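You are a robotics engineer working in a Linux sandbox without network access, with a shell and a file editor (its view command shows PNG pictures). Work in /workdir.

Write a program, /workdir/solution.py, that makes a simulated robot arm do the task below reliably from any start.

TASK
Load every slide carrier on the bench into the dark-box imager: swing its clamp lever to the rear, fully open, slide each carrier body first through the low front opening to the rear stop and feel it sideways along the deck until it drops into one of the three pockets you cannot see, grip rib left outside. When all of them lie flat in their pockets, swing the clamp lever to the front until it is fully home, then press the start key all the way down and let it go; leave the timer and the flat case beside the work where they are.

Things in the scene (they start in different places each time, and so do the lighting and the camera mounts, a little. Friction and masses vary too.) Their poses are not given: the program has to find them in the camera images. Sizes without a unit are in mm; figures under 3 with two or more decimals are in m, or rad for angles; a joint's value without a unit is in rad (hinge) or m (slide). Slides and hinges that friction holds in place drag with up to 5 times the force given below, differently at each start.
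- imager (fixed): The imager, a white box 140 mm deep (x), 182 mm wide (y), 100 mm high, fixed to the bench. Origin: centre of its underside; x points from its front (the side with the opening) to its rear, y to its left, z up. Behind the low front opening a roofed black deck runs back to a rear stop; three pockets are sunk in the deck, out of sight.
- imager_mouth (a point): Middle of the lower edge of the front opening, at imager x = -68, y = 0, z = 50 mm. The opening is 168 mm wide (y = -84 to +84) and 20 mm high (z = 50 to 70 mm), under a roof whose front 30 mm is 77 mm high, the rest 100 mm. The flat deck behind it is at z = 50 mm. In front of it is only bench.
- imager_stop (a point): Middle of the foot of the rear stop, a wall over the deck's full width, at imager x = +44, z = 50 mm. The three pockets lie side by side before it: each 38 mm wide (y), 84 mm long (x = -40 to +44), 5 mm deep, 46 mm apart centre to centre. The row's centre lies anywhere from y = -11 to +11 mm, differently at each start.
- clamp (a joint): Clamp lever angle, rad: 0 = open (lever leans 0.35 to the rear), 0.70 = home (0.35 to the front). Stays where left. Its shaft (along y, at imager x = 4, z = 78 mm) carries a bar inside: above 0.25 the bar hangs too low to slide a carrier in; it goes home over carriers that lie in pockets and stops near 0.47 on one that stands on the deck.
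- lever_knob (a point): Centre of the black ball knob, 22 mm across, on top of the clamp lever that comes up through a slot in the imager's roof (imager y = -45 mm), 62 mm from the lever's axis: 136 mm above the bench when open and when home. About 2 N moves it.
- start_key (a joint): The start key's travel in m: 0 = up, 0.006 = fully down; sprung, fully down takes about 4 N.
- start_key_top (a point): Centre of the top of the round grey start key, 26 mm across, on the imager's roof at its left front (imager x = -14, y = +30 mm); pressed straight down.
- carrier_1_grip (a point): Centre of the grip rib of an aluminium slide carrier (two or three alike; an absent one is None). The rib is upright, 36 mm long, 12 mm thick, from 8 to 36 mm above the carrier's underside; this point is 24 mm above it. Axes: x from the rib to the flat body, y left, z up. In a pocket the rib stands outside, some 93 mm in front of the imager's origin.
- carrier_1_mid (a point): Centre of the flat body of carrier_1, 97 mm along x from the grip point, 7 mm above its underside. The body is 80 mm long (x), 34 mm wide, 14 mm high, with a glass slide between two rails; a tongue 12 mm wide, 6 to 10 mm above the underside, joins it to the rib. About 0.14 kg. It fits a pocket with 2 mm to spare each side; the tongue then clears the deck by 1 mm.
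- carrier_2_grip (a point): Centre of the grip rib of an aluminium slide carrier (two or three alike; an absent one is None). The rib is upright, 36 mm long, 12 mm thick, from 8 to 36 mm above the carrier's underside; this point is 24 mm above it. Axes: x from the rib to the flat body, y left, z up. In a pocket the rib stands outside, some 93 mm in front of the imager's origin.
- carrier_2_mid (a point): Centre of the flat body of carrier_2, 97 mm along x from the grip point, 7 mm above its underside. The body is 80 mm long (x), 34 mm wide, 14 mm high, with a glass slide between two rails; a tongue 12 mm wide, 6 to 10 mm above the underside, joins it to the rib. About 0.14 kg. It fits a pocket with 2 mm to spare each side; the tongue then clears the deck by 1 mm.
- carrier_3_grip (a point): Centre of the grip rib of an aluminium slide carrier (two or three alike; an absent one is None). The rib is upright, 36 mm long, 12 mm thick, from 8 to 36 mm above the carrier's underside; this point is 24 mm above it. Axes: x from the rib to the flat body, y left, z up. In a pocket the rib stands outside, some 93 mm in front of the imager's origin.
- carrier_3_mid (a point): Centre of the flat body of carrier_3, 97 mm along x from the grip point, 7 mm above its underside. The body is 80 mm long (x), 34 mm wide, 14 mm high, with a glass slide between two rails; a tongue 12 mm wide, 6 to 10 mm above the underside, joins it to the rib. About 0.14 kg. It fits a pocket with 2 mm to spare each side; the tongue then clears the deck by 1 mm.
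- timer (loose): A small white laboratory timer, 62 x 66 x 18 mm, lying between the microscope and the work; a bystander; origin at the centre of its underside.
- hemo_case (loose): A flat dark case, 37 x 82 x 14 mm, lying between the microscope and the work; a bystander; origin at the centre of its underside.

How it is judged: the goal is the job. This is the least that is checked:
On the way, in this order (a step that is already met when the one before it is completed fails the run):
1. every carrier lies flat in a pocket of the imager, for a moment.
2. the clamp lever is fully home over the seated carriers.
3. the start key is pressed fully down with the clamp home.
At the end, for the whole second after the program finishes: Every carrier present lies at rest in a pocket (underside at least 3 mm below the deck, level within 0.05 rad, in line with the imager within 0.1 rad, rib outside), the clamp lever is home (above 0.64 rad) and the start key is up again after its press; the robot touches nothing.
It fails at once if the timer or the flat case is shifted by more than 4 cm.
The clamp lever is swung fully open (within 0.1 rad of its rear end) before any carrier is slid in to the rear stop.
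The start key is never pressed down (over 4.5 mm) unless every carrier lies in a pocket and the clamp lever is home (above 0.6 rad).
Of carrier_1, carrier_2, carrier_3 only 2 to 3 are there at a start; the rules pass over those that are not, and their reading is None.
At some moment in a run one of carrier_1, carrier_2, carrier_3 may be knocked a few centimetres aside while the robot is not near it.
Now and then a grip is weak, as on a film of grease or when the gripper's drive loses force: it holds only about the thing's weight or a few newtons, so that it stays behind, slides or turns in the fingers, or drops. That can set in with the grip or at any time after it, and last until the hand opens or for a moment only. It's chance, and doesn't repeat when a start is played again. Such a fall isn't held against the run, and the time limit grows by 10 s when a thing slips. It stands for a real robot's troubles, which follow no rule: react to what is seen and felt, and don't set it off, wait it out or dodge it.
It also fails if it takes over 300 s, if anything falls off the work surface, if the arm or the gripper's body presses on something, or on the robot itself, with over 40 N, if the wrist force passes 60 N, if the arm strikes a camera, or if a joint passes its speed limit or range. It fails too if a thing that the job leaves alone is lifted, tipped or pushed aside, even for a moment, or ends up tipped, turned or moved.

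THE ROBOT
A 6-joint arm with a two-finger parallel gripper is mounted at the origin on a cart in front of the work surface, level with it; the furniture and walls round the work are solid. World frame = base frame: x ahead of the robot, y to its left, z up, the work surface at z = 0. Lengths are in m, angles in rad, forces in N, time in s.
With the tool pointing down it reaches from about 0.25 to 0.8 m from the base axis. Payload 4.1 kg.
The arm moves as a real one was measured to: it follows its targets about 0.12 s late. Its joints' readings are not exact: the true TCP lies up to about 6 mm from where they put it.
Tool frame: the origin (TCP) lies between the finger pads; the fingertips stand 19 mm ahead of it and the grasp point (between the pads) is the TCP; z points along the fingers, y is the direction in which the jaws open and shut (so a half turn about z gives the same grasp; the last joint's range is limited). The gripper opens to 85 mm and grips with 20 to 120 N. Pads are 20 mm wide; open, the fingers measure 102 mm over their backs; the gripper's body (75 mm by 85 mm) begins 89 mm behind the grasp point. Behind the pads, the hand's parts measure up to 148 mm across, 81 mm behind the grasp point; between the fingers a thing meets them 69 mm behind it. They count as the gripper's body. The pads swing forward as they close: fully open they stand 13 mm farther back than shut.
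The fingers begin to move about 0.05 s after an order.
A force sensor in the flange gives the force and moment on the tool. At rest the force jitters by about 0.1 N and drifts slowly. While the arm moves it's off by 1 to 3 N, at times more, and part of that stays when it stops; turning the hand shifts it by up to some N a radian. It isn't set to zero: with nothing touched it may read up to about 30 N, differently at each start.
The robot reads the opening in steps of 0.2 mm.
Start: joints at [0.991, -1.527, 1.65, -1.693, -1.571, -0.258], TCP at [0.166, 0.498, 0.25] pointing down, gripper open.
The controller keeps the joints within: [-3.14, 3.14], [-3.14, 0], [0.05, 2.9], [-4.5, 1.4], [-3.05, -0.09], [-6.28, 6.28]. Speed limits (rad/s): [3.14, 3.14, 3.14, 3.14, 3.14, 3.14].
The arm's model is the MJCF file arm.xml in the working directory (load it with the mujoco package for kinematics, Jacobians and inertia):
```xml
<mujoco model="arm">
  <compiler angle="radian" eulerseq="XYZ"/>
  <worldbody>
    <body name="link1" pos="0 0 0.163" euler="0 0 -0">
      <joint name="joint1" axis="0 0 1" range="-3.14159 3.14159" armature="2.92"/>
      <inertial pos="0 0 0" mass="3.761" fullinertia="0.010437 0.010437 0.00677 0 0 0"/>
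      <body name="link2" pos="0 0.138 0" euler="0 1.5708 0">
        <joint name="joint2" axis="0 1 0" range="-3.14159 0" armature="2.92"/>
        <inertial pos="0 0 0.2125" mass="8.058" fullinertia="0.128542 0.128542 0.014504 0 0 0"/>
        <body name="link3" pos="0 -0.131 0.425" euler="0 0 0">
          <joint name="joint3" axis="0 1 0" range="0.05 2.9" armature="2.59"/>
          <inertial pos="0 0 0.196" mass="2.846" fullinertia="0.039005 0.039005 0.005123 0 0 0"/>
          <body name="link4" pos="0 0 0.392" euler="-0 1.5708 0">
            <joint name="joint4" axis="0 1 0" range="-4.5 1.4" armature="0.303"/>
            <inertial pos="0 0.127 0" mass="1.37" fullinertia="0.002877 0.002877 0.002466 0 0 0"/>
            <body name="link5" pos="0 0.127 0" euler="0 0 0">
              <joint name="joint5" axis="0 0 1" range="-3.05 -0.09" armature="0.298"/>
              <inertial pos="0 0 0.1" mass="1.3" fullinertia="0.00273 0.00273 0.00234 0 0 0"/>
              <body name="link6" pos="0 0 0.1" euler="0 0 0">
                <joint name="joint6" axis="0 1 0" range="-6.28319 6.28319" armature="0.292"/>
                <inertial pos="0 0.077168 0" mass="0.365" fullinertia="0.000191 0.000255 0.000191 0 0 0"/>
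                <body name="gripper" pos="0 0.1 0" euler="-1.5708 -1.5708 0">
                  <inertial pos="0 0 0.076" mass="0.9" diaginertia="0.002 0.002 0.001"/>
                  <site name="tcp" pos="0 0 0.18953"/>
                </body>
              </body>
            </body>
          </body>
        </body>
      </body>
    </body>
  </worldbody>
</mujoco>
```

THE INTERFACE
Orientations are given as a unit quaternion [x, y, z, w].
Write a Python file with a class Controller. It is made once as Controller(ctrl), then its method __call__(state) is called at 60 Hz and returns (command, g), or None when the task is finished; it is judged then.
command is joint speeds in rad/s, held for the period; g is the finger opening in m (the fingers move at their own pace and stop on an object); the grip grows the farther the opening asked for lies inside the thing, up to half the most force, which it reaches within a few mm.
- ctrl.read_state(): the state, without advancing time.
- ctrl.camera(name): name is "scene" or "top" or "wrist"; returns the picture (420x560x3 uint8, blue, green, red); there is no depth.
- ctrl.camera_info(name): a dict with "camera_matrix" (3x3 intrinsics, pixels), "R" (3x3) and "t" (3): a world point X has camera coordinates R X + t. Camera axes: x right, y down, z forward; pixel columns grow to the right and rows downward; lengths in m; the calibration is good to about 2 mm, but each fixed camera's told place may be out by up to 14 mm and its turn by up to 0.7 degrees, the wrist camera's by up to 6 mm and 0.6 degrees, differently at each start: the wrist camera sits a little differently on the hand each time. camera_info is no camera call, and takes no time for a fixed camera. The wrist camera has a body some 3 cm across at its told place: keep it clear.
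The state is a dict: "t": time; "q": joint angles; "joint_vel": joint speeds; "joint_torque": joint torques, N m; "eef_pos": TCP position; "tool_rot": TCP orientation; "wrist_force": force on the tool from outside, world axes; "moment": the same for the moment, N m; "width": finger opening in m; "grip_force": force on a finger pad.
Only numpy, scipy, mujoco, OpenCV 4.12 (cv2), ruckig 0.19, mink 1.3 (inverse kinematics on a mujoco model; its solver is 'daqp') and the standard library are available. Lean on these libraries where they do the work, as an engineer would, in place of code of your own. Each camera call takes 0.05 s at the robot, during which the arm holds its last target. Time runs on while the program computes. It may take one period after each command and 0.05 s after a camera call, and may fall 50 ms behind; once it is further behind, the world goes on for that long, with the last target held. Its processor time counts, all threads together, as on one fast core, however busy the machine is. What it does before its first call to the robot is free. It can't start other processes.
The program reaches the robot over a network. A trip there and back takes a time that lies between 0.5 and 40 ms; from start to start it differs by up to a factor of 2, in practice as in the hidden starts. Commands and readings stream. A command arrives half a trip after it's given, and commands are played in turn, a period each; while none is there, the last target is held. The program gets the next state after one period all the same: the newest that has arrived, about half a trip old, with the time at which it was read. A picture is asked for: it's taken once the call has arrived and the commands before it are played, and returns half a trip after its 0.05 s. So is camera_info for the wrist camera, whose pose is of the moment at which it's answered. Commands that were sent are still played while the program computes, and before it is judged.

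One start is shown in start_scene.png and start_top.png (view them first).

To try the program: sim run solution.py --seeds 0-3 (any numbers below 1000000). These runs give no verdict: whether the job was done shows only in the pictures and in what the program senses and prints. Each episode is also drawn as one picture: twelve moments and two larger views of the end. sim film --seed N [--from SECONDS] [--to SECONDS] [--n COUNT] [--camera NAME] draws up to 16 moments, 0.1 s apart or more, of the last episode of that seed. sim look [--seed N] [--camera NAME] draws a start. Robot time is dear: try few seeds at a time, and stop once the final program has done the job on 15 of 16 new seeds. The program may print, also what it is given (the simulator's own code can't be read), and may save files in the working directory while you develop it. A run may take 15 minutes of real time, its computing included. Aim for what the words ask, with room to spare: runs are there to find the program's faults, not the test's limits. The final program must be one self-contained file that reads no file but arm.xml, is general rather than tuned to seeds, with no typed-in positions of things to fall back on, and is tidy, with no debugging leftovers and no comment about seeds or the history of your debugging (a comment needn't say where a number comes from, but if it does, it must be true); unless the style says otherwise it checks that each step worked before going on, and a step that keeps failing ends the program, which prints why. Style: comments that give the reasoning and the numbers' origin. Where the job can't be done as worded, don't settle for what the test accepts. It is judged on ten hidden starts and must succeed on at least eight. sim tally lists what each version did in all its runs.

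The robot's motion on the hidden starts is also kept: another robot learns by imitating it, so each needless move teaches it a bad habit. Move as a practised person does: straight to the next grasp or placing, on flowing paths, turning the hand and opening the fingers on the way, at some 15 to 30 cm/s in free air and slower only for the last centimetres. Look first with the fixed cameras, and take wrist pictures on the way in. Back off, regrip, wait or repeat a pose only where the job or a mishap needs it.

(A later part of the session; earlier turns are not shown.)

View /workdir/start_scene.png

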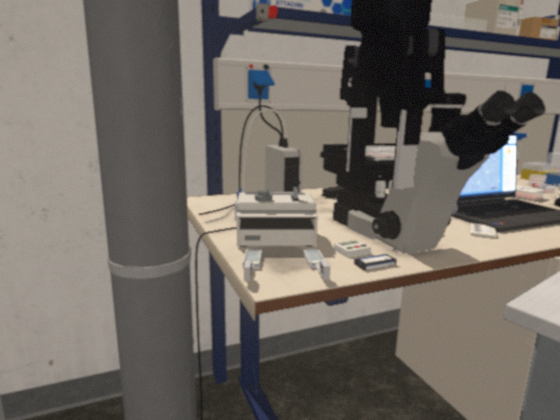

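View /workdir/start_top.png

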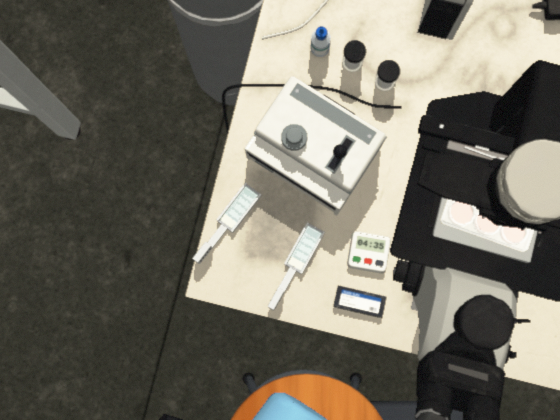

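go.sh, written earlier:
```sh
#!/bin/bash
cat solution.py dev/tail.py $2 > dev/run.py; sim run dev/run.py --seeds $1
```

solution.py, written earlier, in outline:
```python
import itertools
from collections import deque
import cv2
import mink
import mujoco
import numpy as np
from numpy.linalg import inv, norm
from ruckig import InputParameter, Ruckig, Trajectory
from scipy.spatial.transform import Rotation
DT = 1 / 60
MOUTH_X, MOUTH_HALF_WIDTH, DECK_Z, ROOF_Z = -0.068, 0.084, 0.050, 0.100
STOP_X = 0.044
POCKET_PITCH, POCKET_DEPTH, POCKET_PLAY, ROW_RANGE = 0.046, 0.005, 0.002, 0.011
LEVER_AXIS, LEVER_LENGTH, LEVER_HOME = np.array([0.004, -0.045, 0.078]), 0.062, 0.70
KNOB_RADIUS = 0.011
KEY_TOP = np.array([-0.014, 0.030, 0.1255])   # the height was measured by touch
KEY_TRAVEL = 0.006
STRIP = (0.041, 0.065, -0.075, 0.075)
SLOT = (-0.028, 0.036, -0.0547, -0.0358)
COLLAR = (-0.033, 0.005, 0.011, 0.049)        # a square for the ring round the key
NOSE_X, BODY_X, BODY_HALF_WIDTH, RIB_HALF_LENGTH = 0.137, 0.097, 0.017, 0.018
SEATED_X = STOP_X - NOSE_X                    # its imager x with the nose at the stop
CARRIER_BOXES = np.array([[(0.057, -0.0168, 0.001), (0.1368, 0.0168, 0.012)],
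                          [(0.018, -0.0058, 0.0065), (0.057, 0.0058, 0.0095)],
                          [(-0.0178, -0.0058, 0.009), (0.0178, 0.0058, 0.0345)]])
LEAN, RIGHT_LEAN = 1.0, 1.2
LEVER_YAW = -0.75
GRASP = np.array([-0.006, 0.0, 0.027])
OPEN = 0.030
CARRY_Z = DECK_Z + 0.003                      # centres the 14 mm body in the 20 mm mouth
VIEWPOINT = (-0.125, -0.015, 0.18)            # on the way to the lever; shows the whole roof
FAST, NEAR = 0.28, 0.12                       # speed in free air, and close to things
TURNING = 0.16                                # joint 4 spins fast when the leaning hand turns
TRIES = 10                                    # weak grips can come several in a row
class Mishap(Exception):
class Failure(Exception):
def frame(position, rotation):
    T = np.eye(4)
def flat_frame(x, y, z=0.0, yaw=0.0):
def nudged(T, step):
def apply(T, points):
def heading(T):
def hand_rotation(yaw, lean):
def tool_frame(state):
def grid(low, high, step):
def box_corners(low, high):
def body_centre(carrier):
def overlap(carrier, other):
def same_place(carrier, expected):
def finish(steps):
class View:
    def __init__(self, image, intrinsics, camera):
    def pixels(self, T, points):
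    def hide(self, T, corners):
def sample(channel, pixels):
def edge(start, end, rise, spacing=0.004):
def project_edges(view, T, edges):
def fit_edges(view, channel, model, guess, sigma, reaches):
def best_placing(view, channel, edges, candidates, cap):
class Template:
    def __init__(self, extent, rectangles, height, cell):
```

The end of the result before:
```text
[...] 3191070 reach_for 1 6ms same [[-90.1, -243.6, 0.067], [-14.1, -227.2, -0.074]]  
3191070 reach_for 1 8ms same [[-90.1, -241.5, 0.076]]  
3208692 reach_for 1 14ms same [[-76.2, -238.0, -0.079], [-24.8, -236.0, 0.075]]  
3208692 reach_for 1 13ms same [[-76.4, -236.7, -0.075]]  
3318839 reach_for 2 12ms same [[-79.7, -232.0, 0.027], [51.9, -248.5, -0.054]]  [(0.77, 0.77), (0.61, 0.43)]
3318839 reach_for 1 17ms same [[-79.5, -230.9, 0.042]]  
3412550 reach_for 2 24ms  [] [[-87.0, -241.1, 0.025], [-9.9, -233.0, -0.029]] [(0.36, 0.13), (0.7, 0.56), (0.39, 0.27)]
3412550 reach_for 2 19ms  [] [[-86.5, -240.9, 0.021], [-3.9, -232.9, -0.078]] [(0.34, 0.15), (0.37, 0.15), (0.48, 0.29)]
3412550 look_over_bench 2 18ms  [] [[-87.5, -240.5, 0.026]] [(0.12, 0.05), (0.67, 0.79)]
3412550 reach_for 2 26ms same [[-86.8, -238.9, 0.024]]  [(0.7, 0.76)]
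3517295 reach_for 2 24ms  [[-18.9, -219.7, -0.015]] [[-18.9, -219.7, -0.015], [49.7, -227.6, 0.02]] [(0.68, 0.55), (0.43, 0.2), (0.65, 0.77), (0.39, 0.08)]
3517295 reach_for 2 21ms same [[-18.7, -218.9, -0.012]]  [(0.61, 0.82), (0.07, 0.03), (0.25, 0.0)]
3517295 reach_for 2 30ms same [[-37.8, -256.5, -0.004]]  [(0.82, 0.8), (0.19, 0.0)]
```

```bash
cd /workdir && sha256sum solution.py && sim run solution.py --seeds 34-37
```

```text
905c212220e9919276557d07a19b10a1ad7eb53391fe0ac81909dfead5ef92d0  solution.py
seed 34: ran (28.32 s)
  peaks (forces smoothed over 0.04 s; joint_speed as a share of its limit): {'wrist_N': 30.29, 'joint_speed': 0.69}
  printed:
    Done: 2 carriers seated, clamp home, start key pressed.
seed 35: ran (28.4 s)
  peaks (forces smoothed over 0.04 s; joint_speed as a share of its limit): {'wrist_N': 27.96, 'joint_speed': 0.66}
  printed:
    Done: 2 carriers seated, clamp home, start key pressed.
seed 36: ran (34.43 s)
  peaks (forces smoothed over 0.04 s; joint_speed as a share of its limit): {'wrist_N': 27.34, 'joint_speed': 0.69}
  printed:
    Done: 3 carriers seated, clamp home, start key pressed.
seed 37: ran (62.62 s)
  peaks (forces smoothed over 0.04 s; joint_speed as a share of its limit): {'wrist_N': 27.16, 'joint_speed': 0.67}
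  printed:
    18.7 s: load a carrier: the carrier slipped or found no pocket
    22.2 s: load a carrier: the carrier is not to be seen in the mouth
    27.1 s: load a carrier: the carrier is not to be seen in the mouth
    32.0 s: load a carrier: the carrier is not to be seen in the mouth
    36.9 s: load a carrier: the carrier is not to be seen in the mouth
    41.8 s: load a carrier: the carrier is not to be seen in the mouth
    46.6 s: load a carrier: the carrier is not to be seen in the mouth
    51.5 s: load a carrier: the carrier is not to be seen in the mouth
    56.4 s: load a carrier: the carrier is not to be seen in the mouth
    61.3 s: load a carrier: the carrier is not to be seen in the mouth
    Stopped at 61.3 s: could not load a carrier in 10 tries
seed 34 drawn, picture: /workdir/pics/film_68_34.png
seed 35 drawn, picture: /workdir/pics/film_68_35.png
seed 36 drawn, picture: /workdir/pics/film_68_36.png
seed 37 drawn, picture: /workdir/pics/film_68_37.png
4 run
```

View /workdir/pics/film_68_37.png

```bash
cd /workdir && sim film --seed 37 --from 16 --to 20.6 --n 12 --camera wrist; cat dev/i1.py dev/i2.py dev/i3.py dev/inj.py
```

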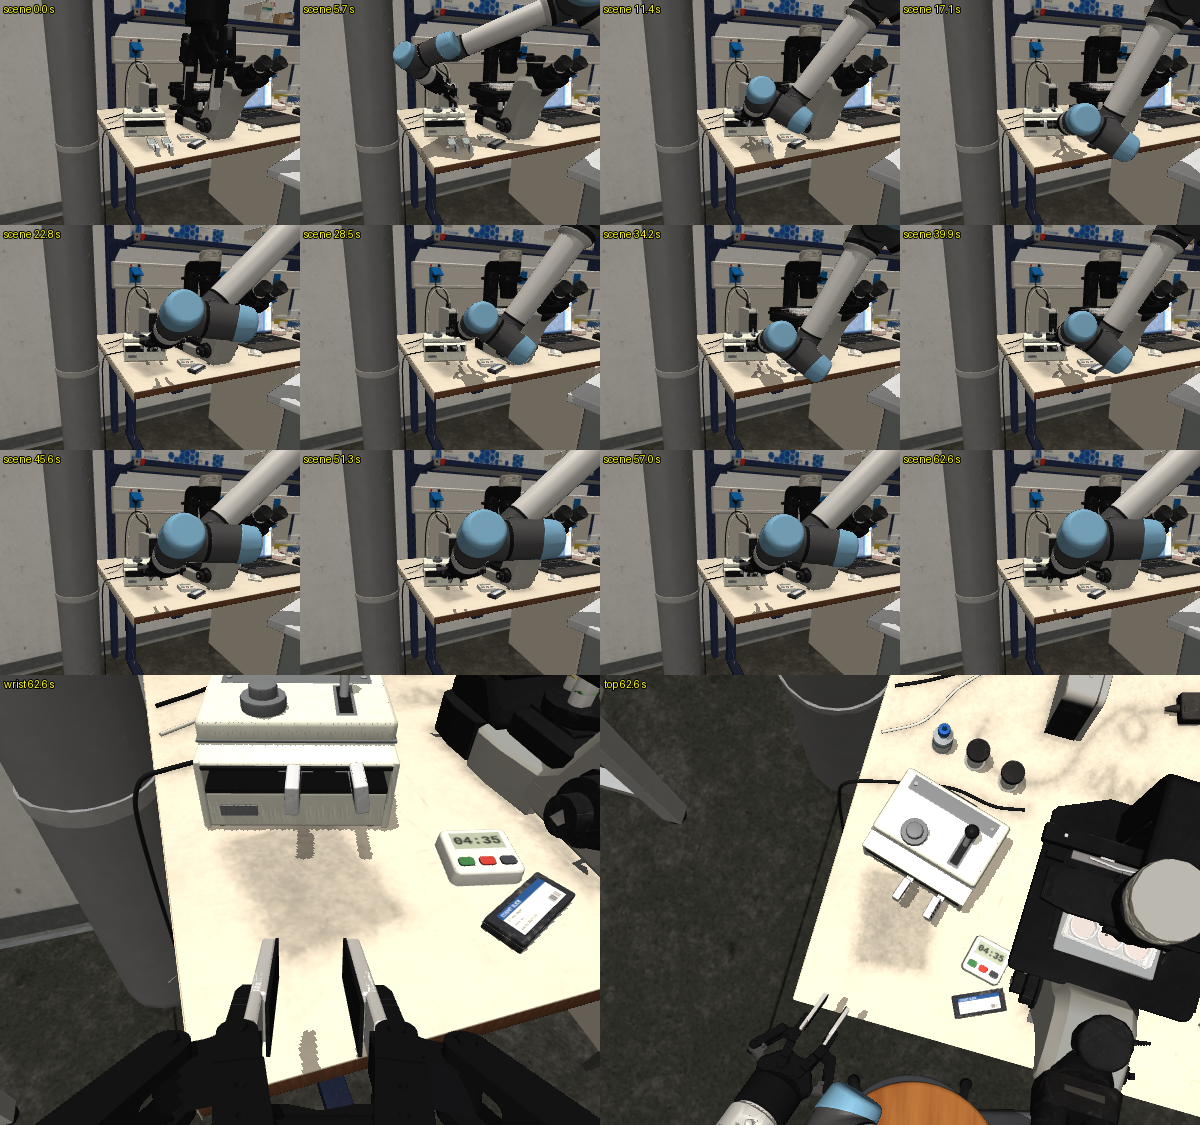

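```text
picture: /workdir/pics/part_4_37.png
def make(plan):
    def f(s,st,r):
        k=len(s.seated); t=st['t']
        if k in plan and s.imager is not None:
            kind,val,g,dur=plan[k]
            if k not in s.inj and st['grip_force']>50 and s.tag in('carry_to_mouth','slide_in'):
                x,y,z=s.held()
                if (kind=='z' and z>val) or (kind=='d' and z>.045 and x+NOSE_X-MOUTH_X>val): s.inj[k]=t; print('   INJECT',round(t,1),plan[k])
            if k in s.inj and t-s.inj[k]<dur: return r[0],max(g,r[1])
        return r
    return f
INJECT=make({0:('d',.008,.02,.3),1:('d',.02,.02,.5),2:('d',.04,.02,.5)})
def make(plan):
    def f(s,st,r):
        k=len(s.seated); t=st['t']
        if k in plan and s.imager is not None:
            kind,val,g,dur=plan[k]
            if k not in s.inj and st['grip_force']>50 and s.tag in('carry_to_mouth','slide_in'):
                x,y,z=s.held()
                if (kind=='z' and z>val) or (kind=='d' and z>.045 and x+NOSE_X-MOUTH_X>val): s.inj[k]=t; print('   INJECT',round(t,1),plan[k])
            if k in s.inj and t-s.inj[k]<dur: return r[0],max(g,r[1])
        return r
    return f
INJECT=make({0:('z',.03,.0118,1.5),1:('d',-.004,.0118,1.5),2:('d',.02,.0118,2.5)})
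_C=Controller
class Controller(_C):
    faked=False
    def feel_for_pocket(s,p,w):
        if len(s.seated)==1 and not s.faked:
            s.faked=True; print('   INJECT left on deck'); yield from s.arm.move(s.shifted(x=-.008,z=-.003),.03); s.seated[p]=s.held()[1]; yield from s.let_go()
        else: yield from super().feel_for_pocket(p,w)
def make(plan):
    def f(s,st,r):
        k=len(s.seated); t=st['t']
        if k in plan and s.imager is not None:
            kind,val,g,dur=plan[k]
            if k not in s.inj and st['grip_force']>50 and s.tag in('carry_to_mouth','slide_in'):
                x,y,z=s.held()
                if (kind=='z' and z>val) or (kind=='d' and z>.045 and x+NOSE_X-MOUTH_X>val): s.inj[k]=t; print('   INJECT',round(t,1),plan[k])
            if k in s.inj and t-s.inj[k]<dur: return r[0],max(g,r[1])
        return r
    return f
```

View /workdir/pics/part_4_37.png

```bash
cd /workdir && python - <<'E'
import pickle,glob
for f in glob.glob('data/*.pkl'):
    d=pickle.load(open(f,'rb'))
    if isinstance(d,dict) and 'pics' in d: print(f,[p[0] for p in d['pics'] if p[0]=='look_in_mouth'])
E
```

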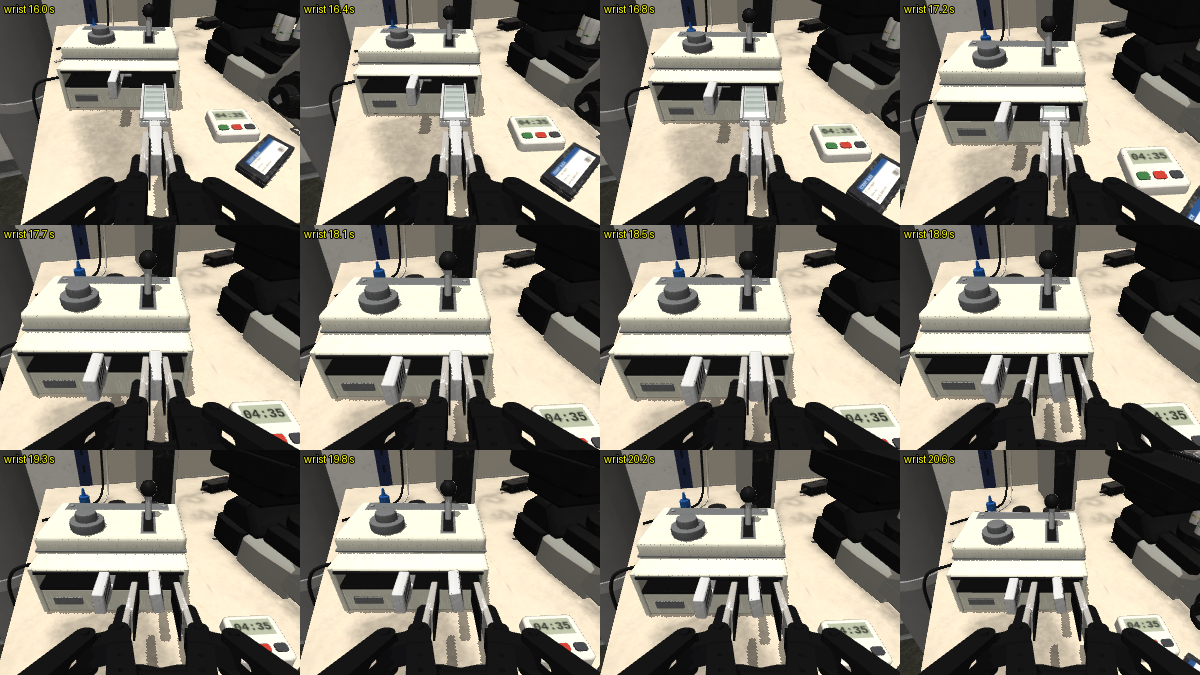

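```text
data/r_3318839.pkl []
data/r_3412550.pkl []
data/r_2878000.pkl []
data/r_3050285.pkl []
data/run.pkl []
data/inj1.pkl []
data/r_3208692.pkl []
data/r_3123865.pkl []
data/r_3517295.pkl []
data/r_2943733.pkl []
data/run0.pkl []
data/r_3191070.pkl []
data/r_3100061.pkl []
```

```bash
cd /workdir && cat > dev/i4.py <<'E'
TRIES=3
_C=Controller
class Controller(_C):
    n=0; args=[]
    def feel_for_pocket(s,p,w):
        if s.n<=len(s.seated):
            s.n+=1; g=super().feel_for_pocket(p,w)
            for _ in range([62,50,40][s.n-1]):
                try: next(g)
                except StopIteration: return
                yield
            s.arm.halt(); raise Mishap('INJECTED')
        yield from super().feel_for_pocket(p,w)
    def look_in_mouth(s,*a):
        s.args.append(a); pickle.dump(s.args,open(s.name+'a','wb'))
        return (yield from super().look_in_mouth(*a))
E
dev/go.sh 37 dev/i4.py; dev/go.sh 32 dev/i4.py; dev/go.sh 140 dev/i4.py
```

```text
seed 37: ran (41.69 s)
  peaks (forces smoothed over 0.04 s; joint_speed as a share of its limit): {'wrist_N': 27.16, 'joint_speed': 0.67}
  printed:
    12.1 s: load a carrier: INJECTED
       dbg [0.81, 0.68, 0.56, 0.22, 0.18, 0.26, 0.0, 'slid 1.0']
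       mouth 0.44 (array([-91.3,  -4.4,  47.7]), array([ -0.3,   0. , -77.7]))
    24.8 s: load a carrier: INJECTED
       dbg [0.83, 0.74, 0.89, 0.21, 0.48, 0.44, 0.0, 'slid 1.0']
       mouth 0.81 (array([-95.5, -44.5,  47.5]), array([-0.6,  0. , 28.3]))
    27.8 s: load a carrier: the grip does not bear the carrier
       dbg [0.81]
       mouth 0.77 (array([-93.1, -40.6,  47.6]), array([-0.4,  0. , 40.1]))
    Done: 2 carriers seated, clamp home, start key pressed.
    /workdir/data/r_3225386.pkl z -0.5 [(-247, -22), (-245, -72)] | lever short -0.018 | pick(-245,-24,0.04) | hang 0.44 stop +1.4 | hang 0.44 stop +3.5 | p0 w1 row 0.0 z 43.4 (2.1s) | pick(-243,-74,-0.05) | hang 0.36 stop +2.1 | hang 0.39 stop +3.6 | p-1 w-1 row -0.0 z 42.9 (1.9s) | lever short 0.004
seed 37 drawn, picture: /workdir/pics/film_69_37.png
1 run
seed 32: ran (22.37 s)
  peaks (forces smoothed over 0.04 s; joint_speed as a share of its limit): {'wrist_N': 28.15, 'joint_speed': 0.71}
  printed:
    11.8 s: load a carrier: INJECTED
       dbg [0.7, 0.33, 0.13, 0.68, 0.61, 0.43, 0.29, 'slid 1.0']
    15.7 s: load a carrier: the carrier is not to be seen in the mouth
       dbg [0.25, 0.13, 0.02, 0.61, 0.87]
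    20.9 s: load a carrier: the carrier is not to be seen in the mouth
       dbg [0.31, 0.09, 0.02, 0.69, 0.89]
    Stopped at 20.9 s: could not load a carrier in 3 tries
    /workdir/data/r_3412550.pkl z -1.2 [(-234, -6), (-240, -84)] | lever short -0.006 | pick(-233,-10,-0.04) | hang 0.48 stop -0.4
seed 32 drawn, picture: /workdir/pics/film_70_32.png
1 run
seed 140: ran (19.3 s)
  peaks (forces smoothed over 0.04 s; joint_speed as a share of its limit): {'wrist_N': 27.22, 'joint_speed': 0.7}
  printed:
    12.2 s: load a carrier: INJECTED
       dbg [0.84, 0.75, 0.86, 0.49, 0.54, 0.59, 0.7, 'slid 1.0']
       mouth 0.78 (array([-97.1,  48. ,  47.6]), array([ 0. ,  0. , 24.5]))
    15.1 s: load a carrier: the carrier caught while being lined up
       dbg [0.78]
       mouth 0.53 (array([-96.8,  53. ,  47.5]), array([-0.2, -0. , 10.4]))
    17.9 s: load a carrier: the carrier caught while being lined up
       dbg [0.53]
    Stopped at 17.9 s: could not load a carrier in 3 tries
    /workdir/data/r_2982996.pkl z -0.3 [(-250, 59), (-255, -8), (-253, -88)] | lever short -0.017 | pick(-249,58,-0.07) | hang 0.51 stop +0.6
seed 140 drawn, picture: /workdir/pics/film_71_140.png
1 run
```

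```bash
cd /workdir && cat > dev/mo.py <<'E'
import sys,pickle,glob,numpy as np,cv2
sys.path.insert(0,'.')
import solution as S
from solution import *
Q=[]
_ff=S.fit_edges
def ff(*a):
    T,q=yield from _ff(*a); Q.append((round(float(q),2),T)); return T,q
S.fit_edges=ff
np.set_printoptions(precision=1,suppress=True)
rows=[]
for f in sorted(glob.glob('mouth/r_*.pkla')):
    d=pickle.load(open(f[:-1],'rb')); I=d['I']; args=pickle.load(open(f,'rb'))
    for a,(tag,im,C,st) in zip(args,[p for p in d['pics'] if p[0]=='look_in_mouth']):
        v=View(im,d['K'],C)
        for side in (1,-1):
            inner=side*st['width']/2
            v.hide(tool_frame(st),box_corners((-0.011,inner,-0.05),(0.011,inner+side*0.009,0.02)))
        R=finish(find_carrier_in_mouth(v,I,a[1],a[2])); q,T=Q[-1]; L=inv(I)@T
        print(f[8:15],a[0],np.array(a[1:])*1e3,q,R is not None,L[:3,3]*1e3,Rotation.from_matrix(L[:3,:3]).as_euler('ZYX')*1e3)
        k=3; ts=[cv2.resize(x,None,fx=k,fy=k) for x in (im,cv2.cvtColor((np.nan_to_num(v.tints[0]+0.05)/0.25*255).clip(0,255).astype(np.uint8),8))]
        for p in v.pixels(T,carrier_outline(v,T,(2,))[:,0]): cv2.circle(ts[0],tuple((k*p+1).round().astype(int)),1,(0,0,255))
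        c=v.pixels(T,[[0,0,0.022]])[0].astype(int)
        rows.append(np.hstack([x[(c[1]-70)*k:(c[1]+70)*k,(c[0]-45)*k:(c[0]+45)*k] for x in ts]))
while len(rows)%3: rows.append(rows[0]*0)
cv2.imwrite('pics/m.png',np.vstack([np.hstack(rows[i:i+3]) for i in range(0,len(rows),3)]))
E
mkdir -p mouth; for f in data/r_*.pkla; do cp $f ${f%a} mouth/; done; python dev/mo.py; cat dev/plot.py; python dev/plot.py r_2982996 11 18
```

View /workdir/pics/m.png

View /workdir/pics/a.png

```text
2982996 1 [-94.5  48.6] 0.78 True [-97.1  48.   47.6] [ 0.   0.  24.5]
2982996 1 [-97.1  53.8] 0.53 True [-96.8  53.   47.5] [-0.2 -0.  10.4]
3225386 0 [-93.5  -2.6] 0.44 True [-91.3  -4.4  47.7] [ -0.3   0.  -77.7]
3225386 -1 [-92.9 -44.9] 0.81 True [-95.5 -44.5  47.5] [-0.6  0.  28.3]
3225386 -1 [-97. -41.] 0.77 True [-93.1 -40.6  47.6] [-0.4  0.  40.1]
3412550 0 [-95.3  -2.6] 0.25 False [-104.7   -3.    50. ] [ 0.4 -0.   1.1]
3412550 0 [-95.3  -2.6] 0.31 False [-104.3   -3.1   50. ] [ 0.4  0.  -1.2]
import sys;sys.path.insert(0,'dev')
from clear import *
def plot(D,t0,t1,out):
    L=[l for l in D['log'] if t0<=l[0]['t']<=t1]; I=D['I']; t=np.array([l[0]['t'] for l in L])
    P=np.array([apply(inv(I),l[0]['eef_pos']) for l in L])*1e3; Cm=np.array([apply(inv(I),l[1][:3]) for l in L])*1e3
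    F=np.array([l[0]['wrist_force'] for l in L])@I[:3,:3]; Mo=np.array([l[0]['moment'] for l in L])@I[:3,:3]
    sp=np.r_[0,np.linalg.norm(np.diff(P,axis=0),axis=1)/np.maximum(np.diff(t),1e-3)]
    rows=[('x',np.c_[P[:,0],Cm[:,0]]),('y',np.c_[P[:,1],Cm[:,1]]),('z',np.c_[P[:,2],Cm[:,2]]),('F',F-F[0]),('M',Mo-Mo[0]),('w,grip',np.array([[l[0]['width']*1e3,l[0]['grip_force']] for l in L])),('speed',sp[:,None])]
    W,H=1600,170; im=np.full((H*len(rows)+20,W,3),255,np.uint8); X=60+(t-t[0])/(t[-1]-t[0])*(W-70)
    for r,(n,Y) in enumerate(rows):
        lo,hi=Y.min(),Y.max()+1e-6
        for v in np.linspace(lo,hi,5): y=int(r*H+H-10-(v-lo)/(hi-lo)*(H-25)); cv2.line(im,(60,y),(W,y),(225,)*3); cv2.putText(im,'%.4g'%round(v,2),(2,y),0,.4,(0,0,0))
        for c,col in zip(Y.T,((0,0,220),(0,160,0),(220,0,0))): cv2.polylines(im,[np.c_[X,r*H+H-10-(c-lo)/(hi-lo)*(H-25)].astype(np.int32)],False,col)
        cv2.putText(im,n,(65,r*H+25),0,.6,(0,0,0))
    for k in range(len(L)):
        if k==0 or L[k][3]!=L[k-1][3]: cv2.line(im,(int(X[k]),0),(int(X[k]),H*len(rows)),(180,)*3); cv2.putText(im,L[k][3],(int(X[k]),10),0,.4,(0,0,0)); cv2.putText(im,'%.1f'%t[k],(int(X[k]),H*len(rows)+12),0,.4,(0,0,0))
    cv2.imwrite(out,im)
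def sheet(ims,out,n=3):
    ims=list(ims)+[0*ims[0]]*(-len(ims)%n); cv2.imwrite(out,np.vstack([np.hstack(ims[i:i+n]) for i in range(0,len(ims),n)]))
if __name__=='__main__':
    D=pickle.load(open('data/%s.pkl'%sys.argv[1],'rb')); plot(D,float(sys.argv[2]),float(sys.argv[3]),'pics/b.png')
    sheet([cv2.putText(p[1].copy(),'%s %.1f'%(p[0],p[3]['t']),(5,20),0,.6,(0,255,0)) for p in D['pics']],'pics/a.png')
    print(min((clearance(l[0]['q']),l[0]['t']) for l in D['log'][::4]))
((np.float64(0.05401477715228215), 'slid'), 5.0167)
```

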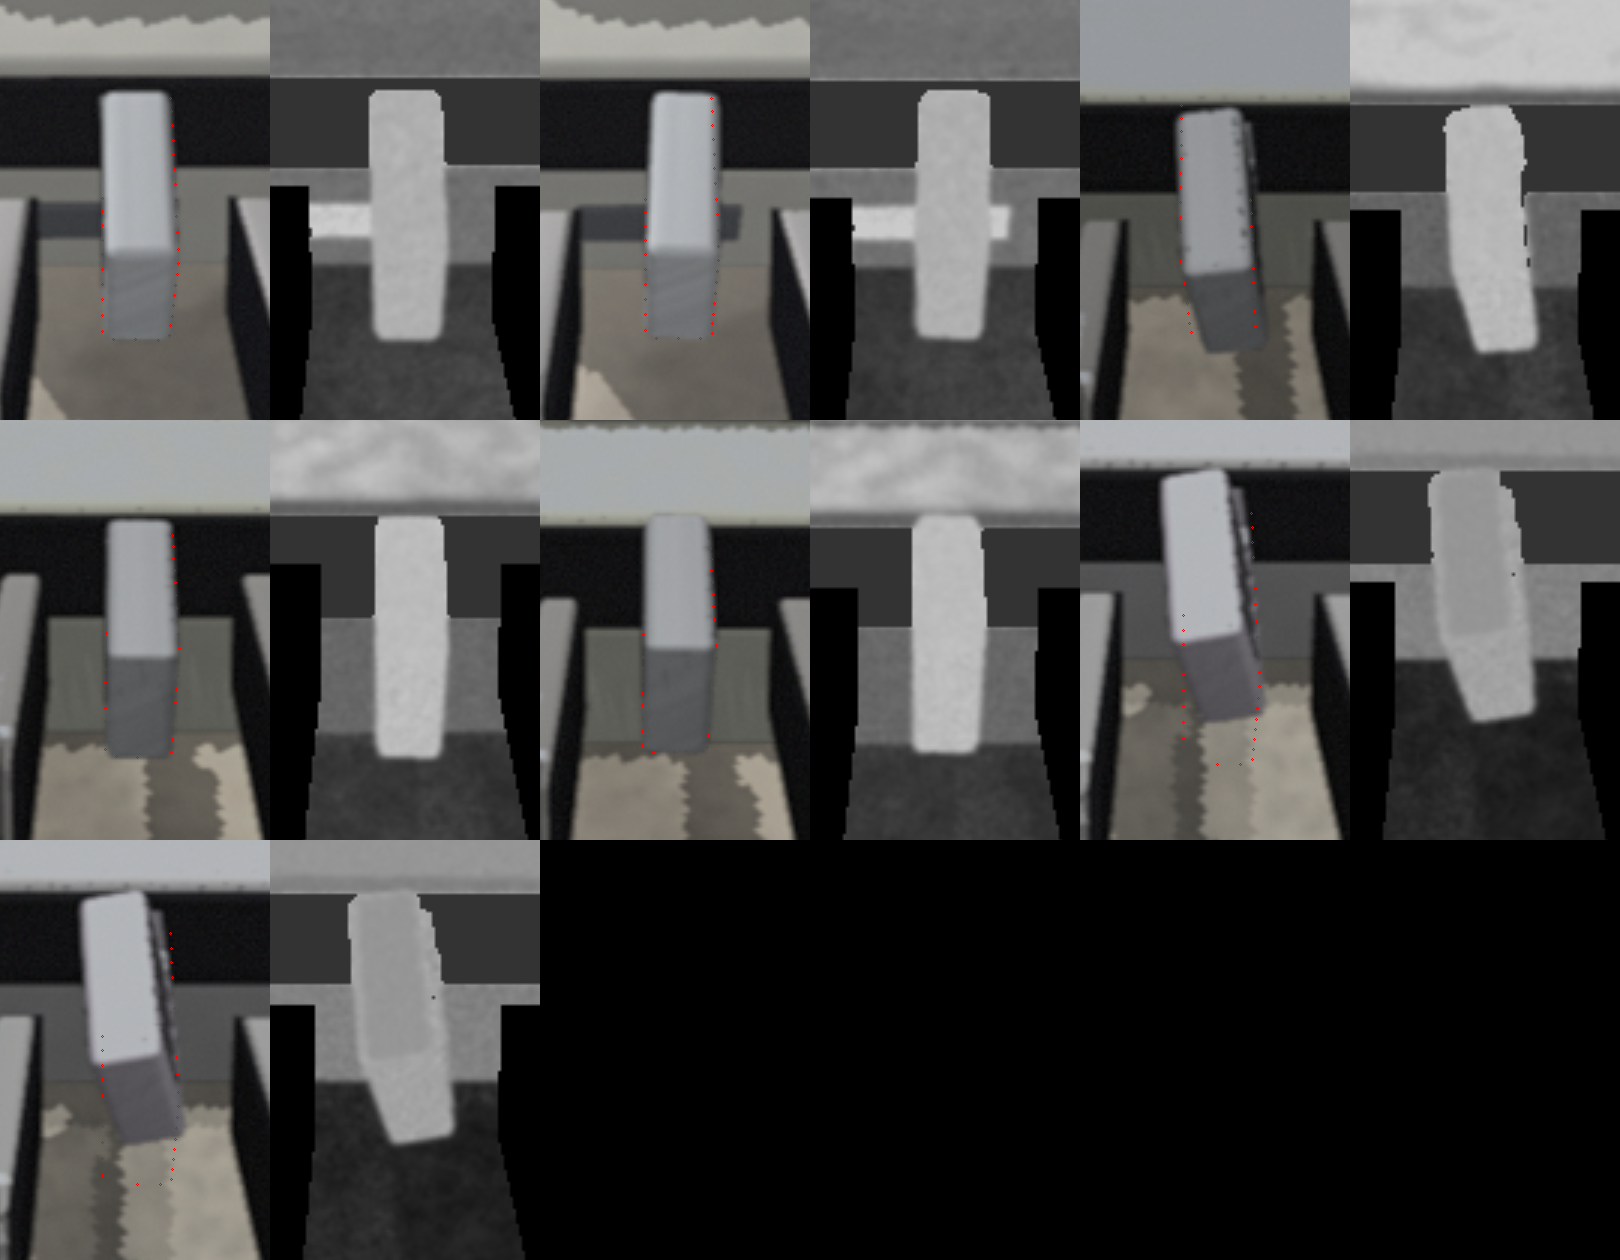

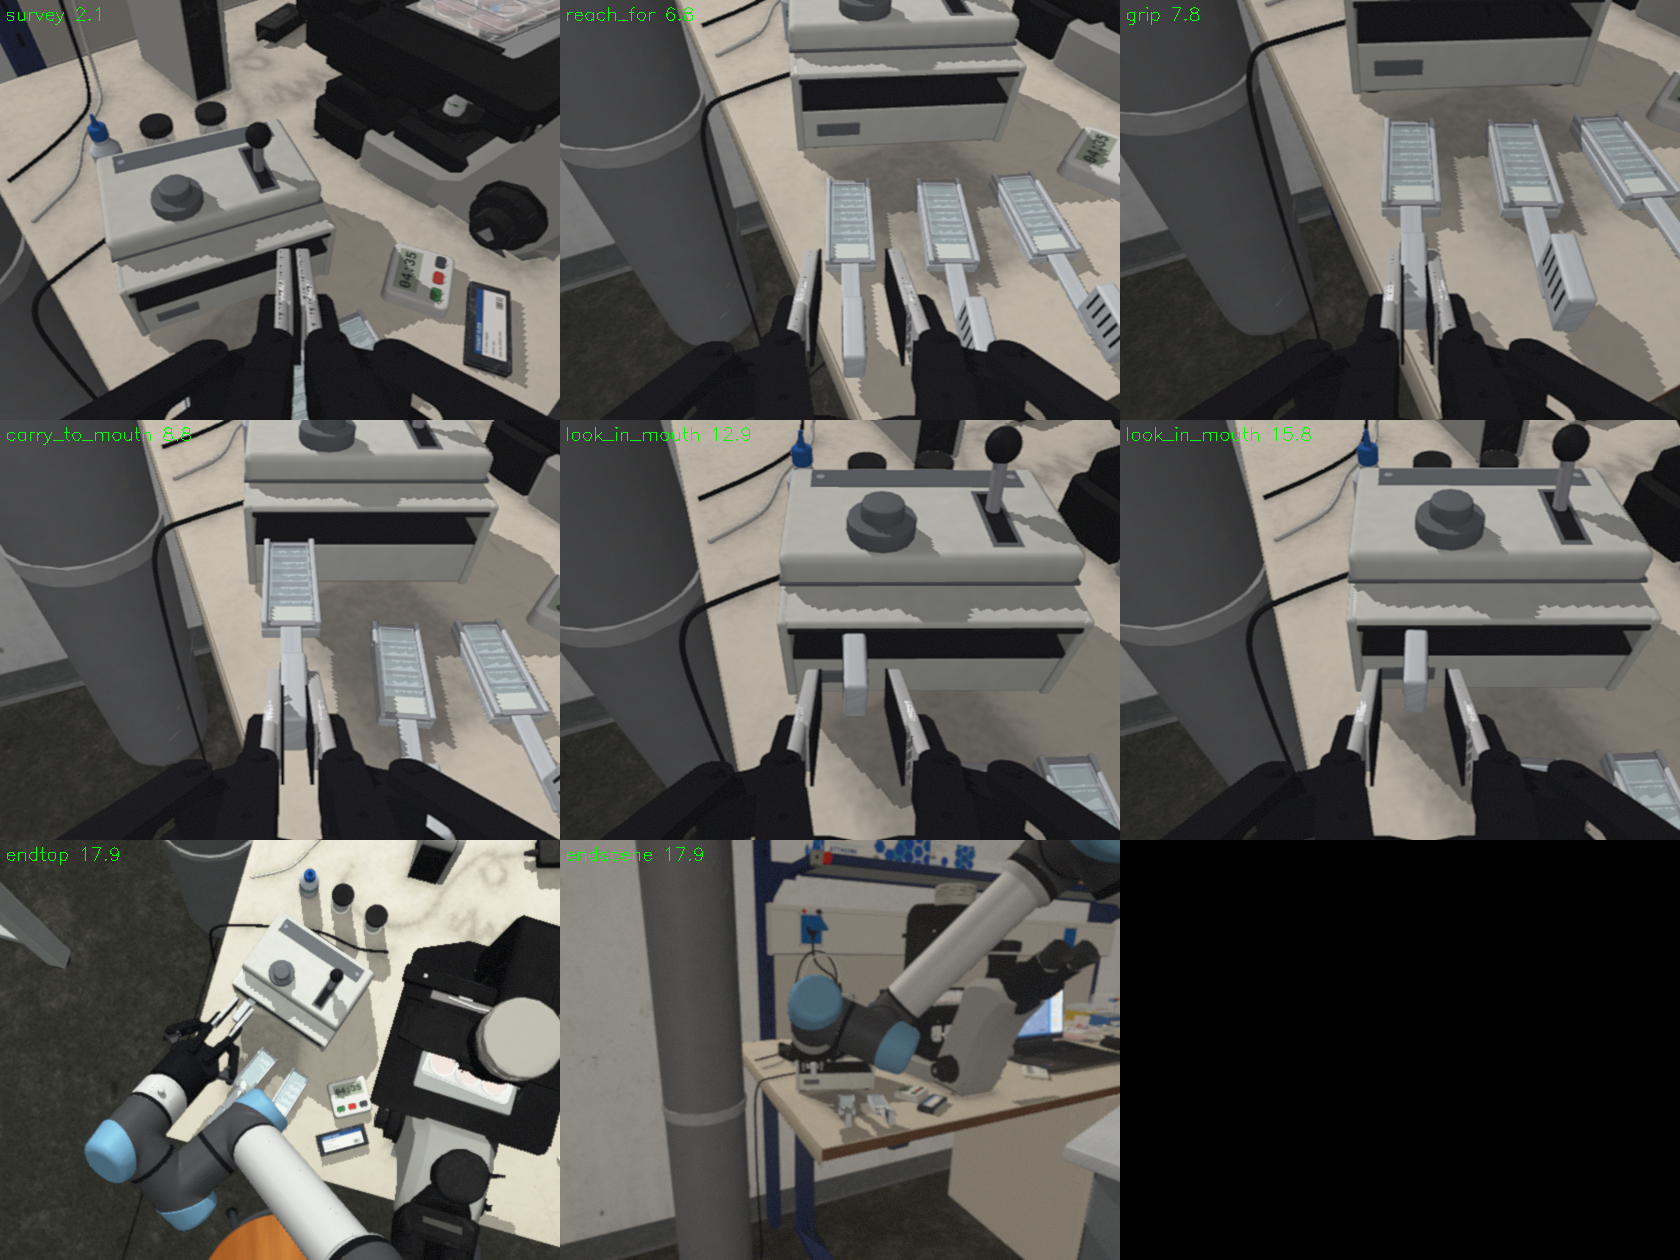

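View /workdir/pics/b.png

```bash
cd /workdir && python - <<'E'
import sys;sys.path.insert(0,'dev')
from plot import *
D=pickle.load(open('data/r_3225386.pkl','rb')); plot(D,11.5,18.5,'pics/c.png'); plot(D,24,34,'pics/d.png')
E
```

View /workdir/pics/d.png

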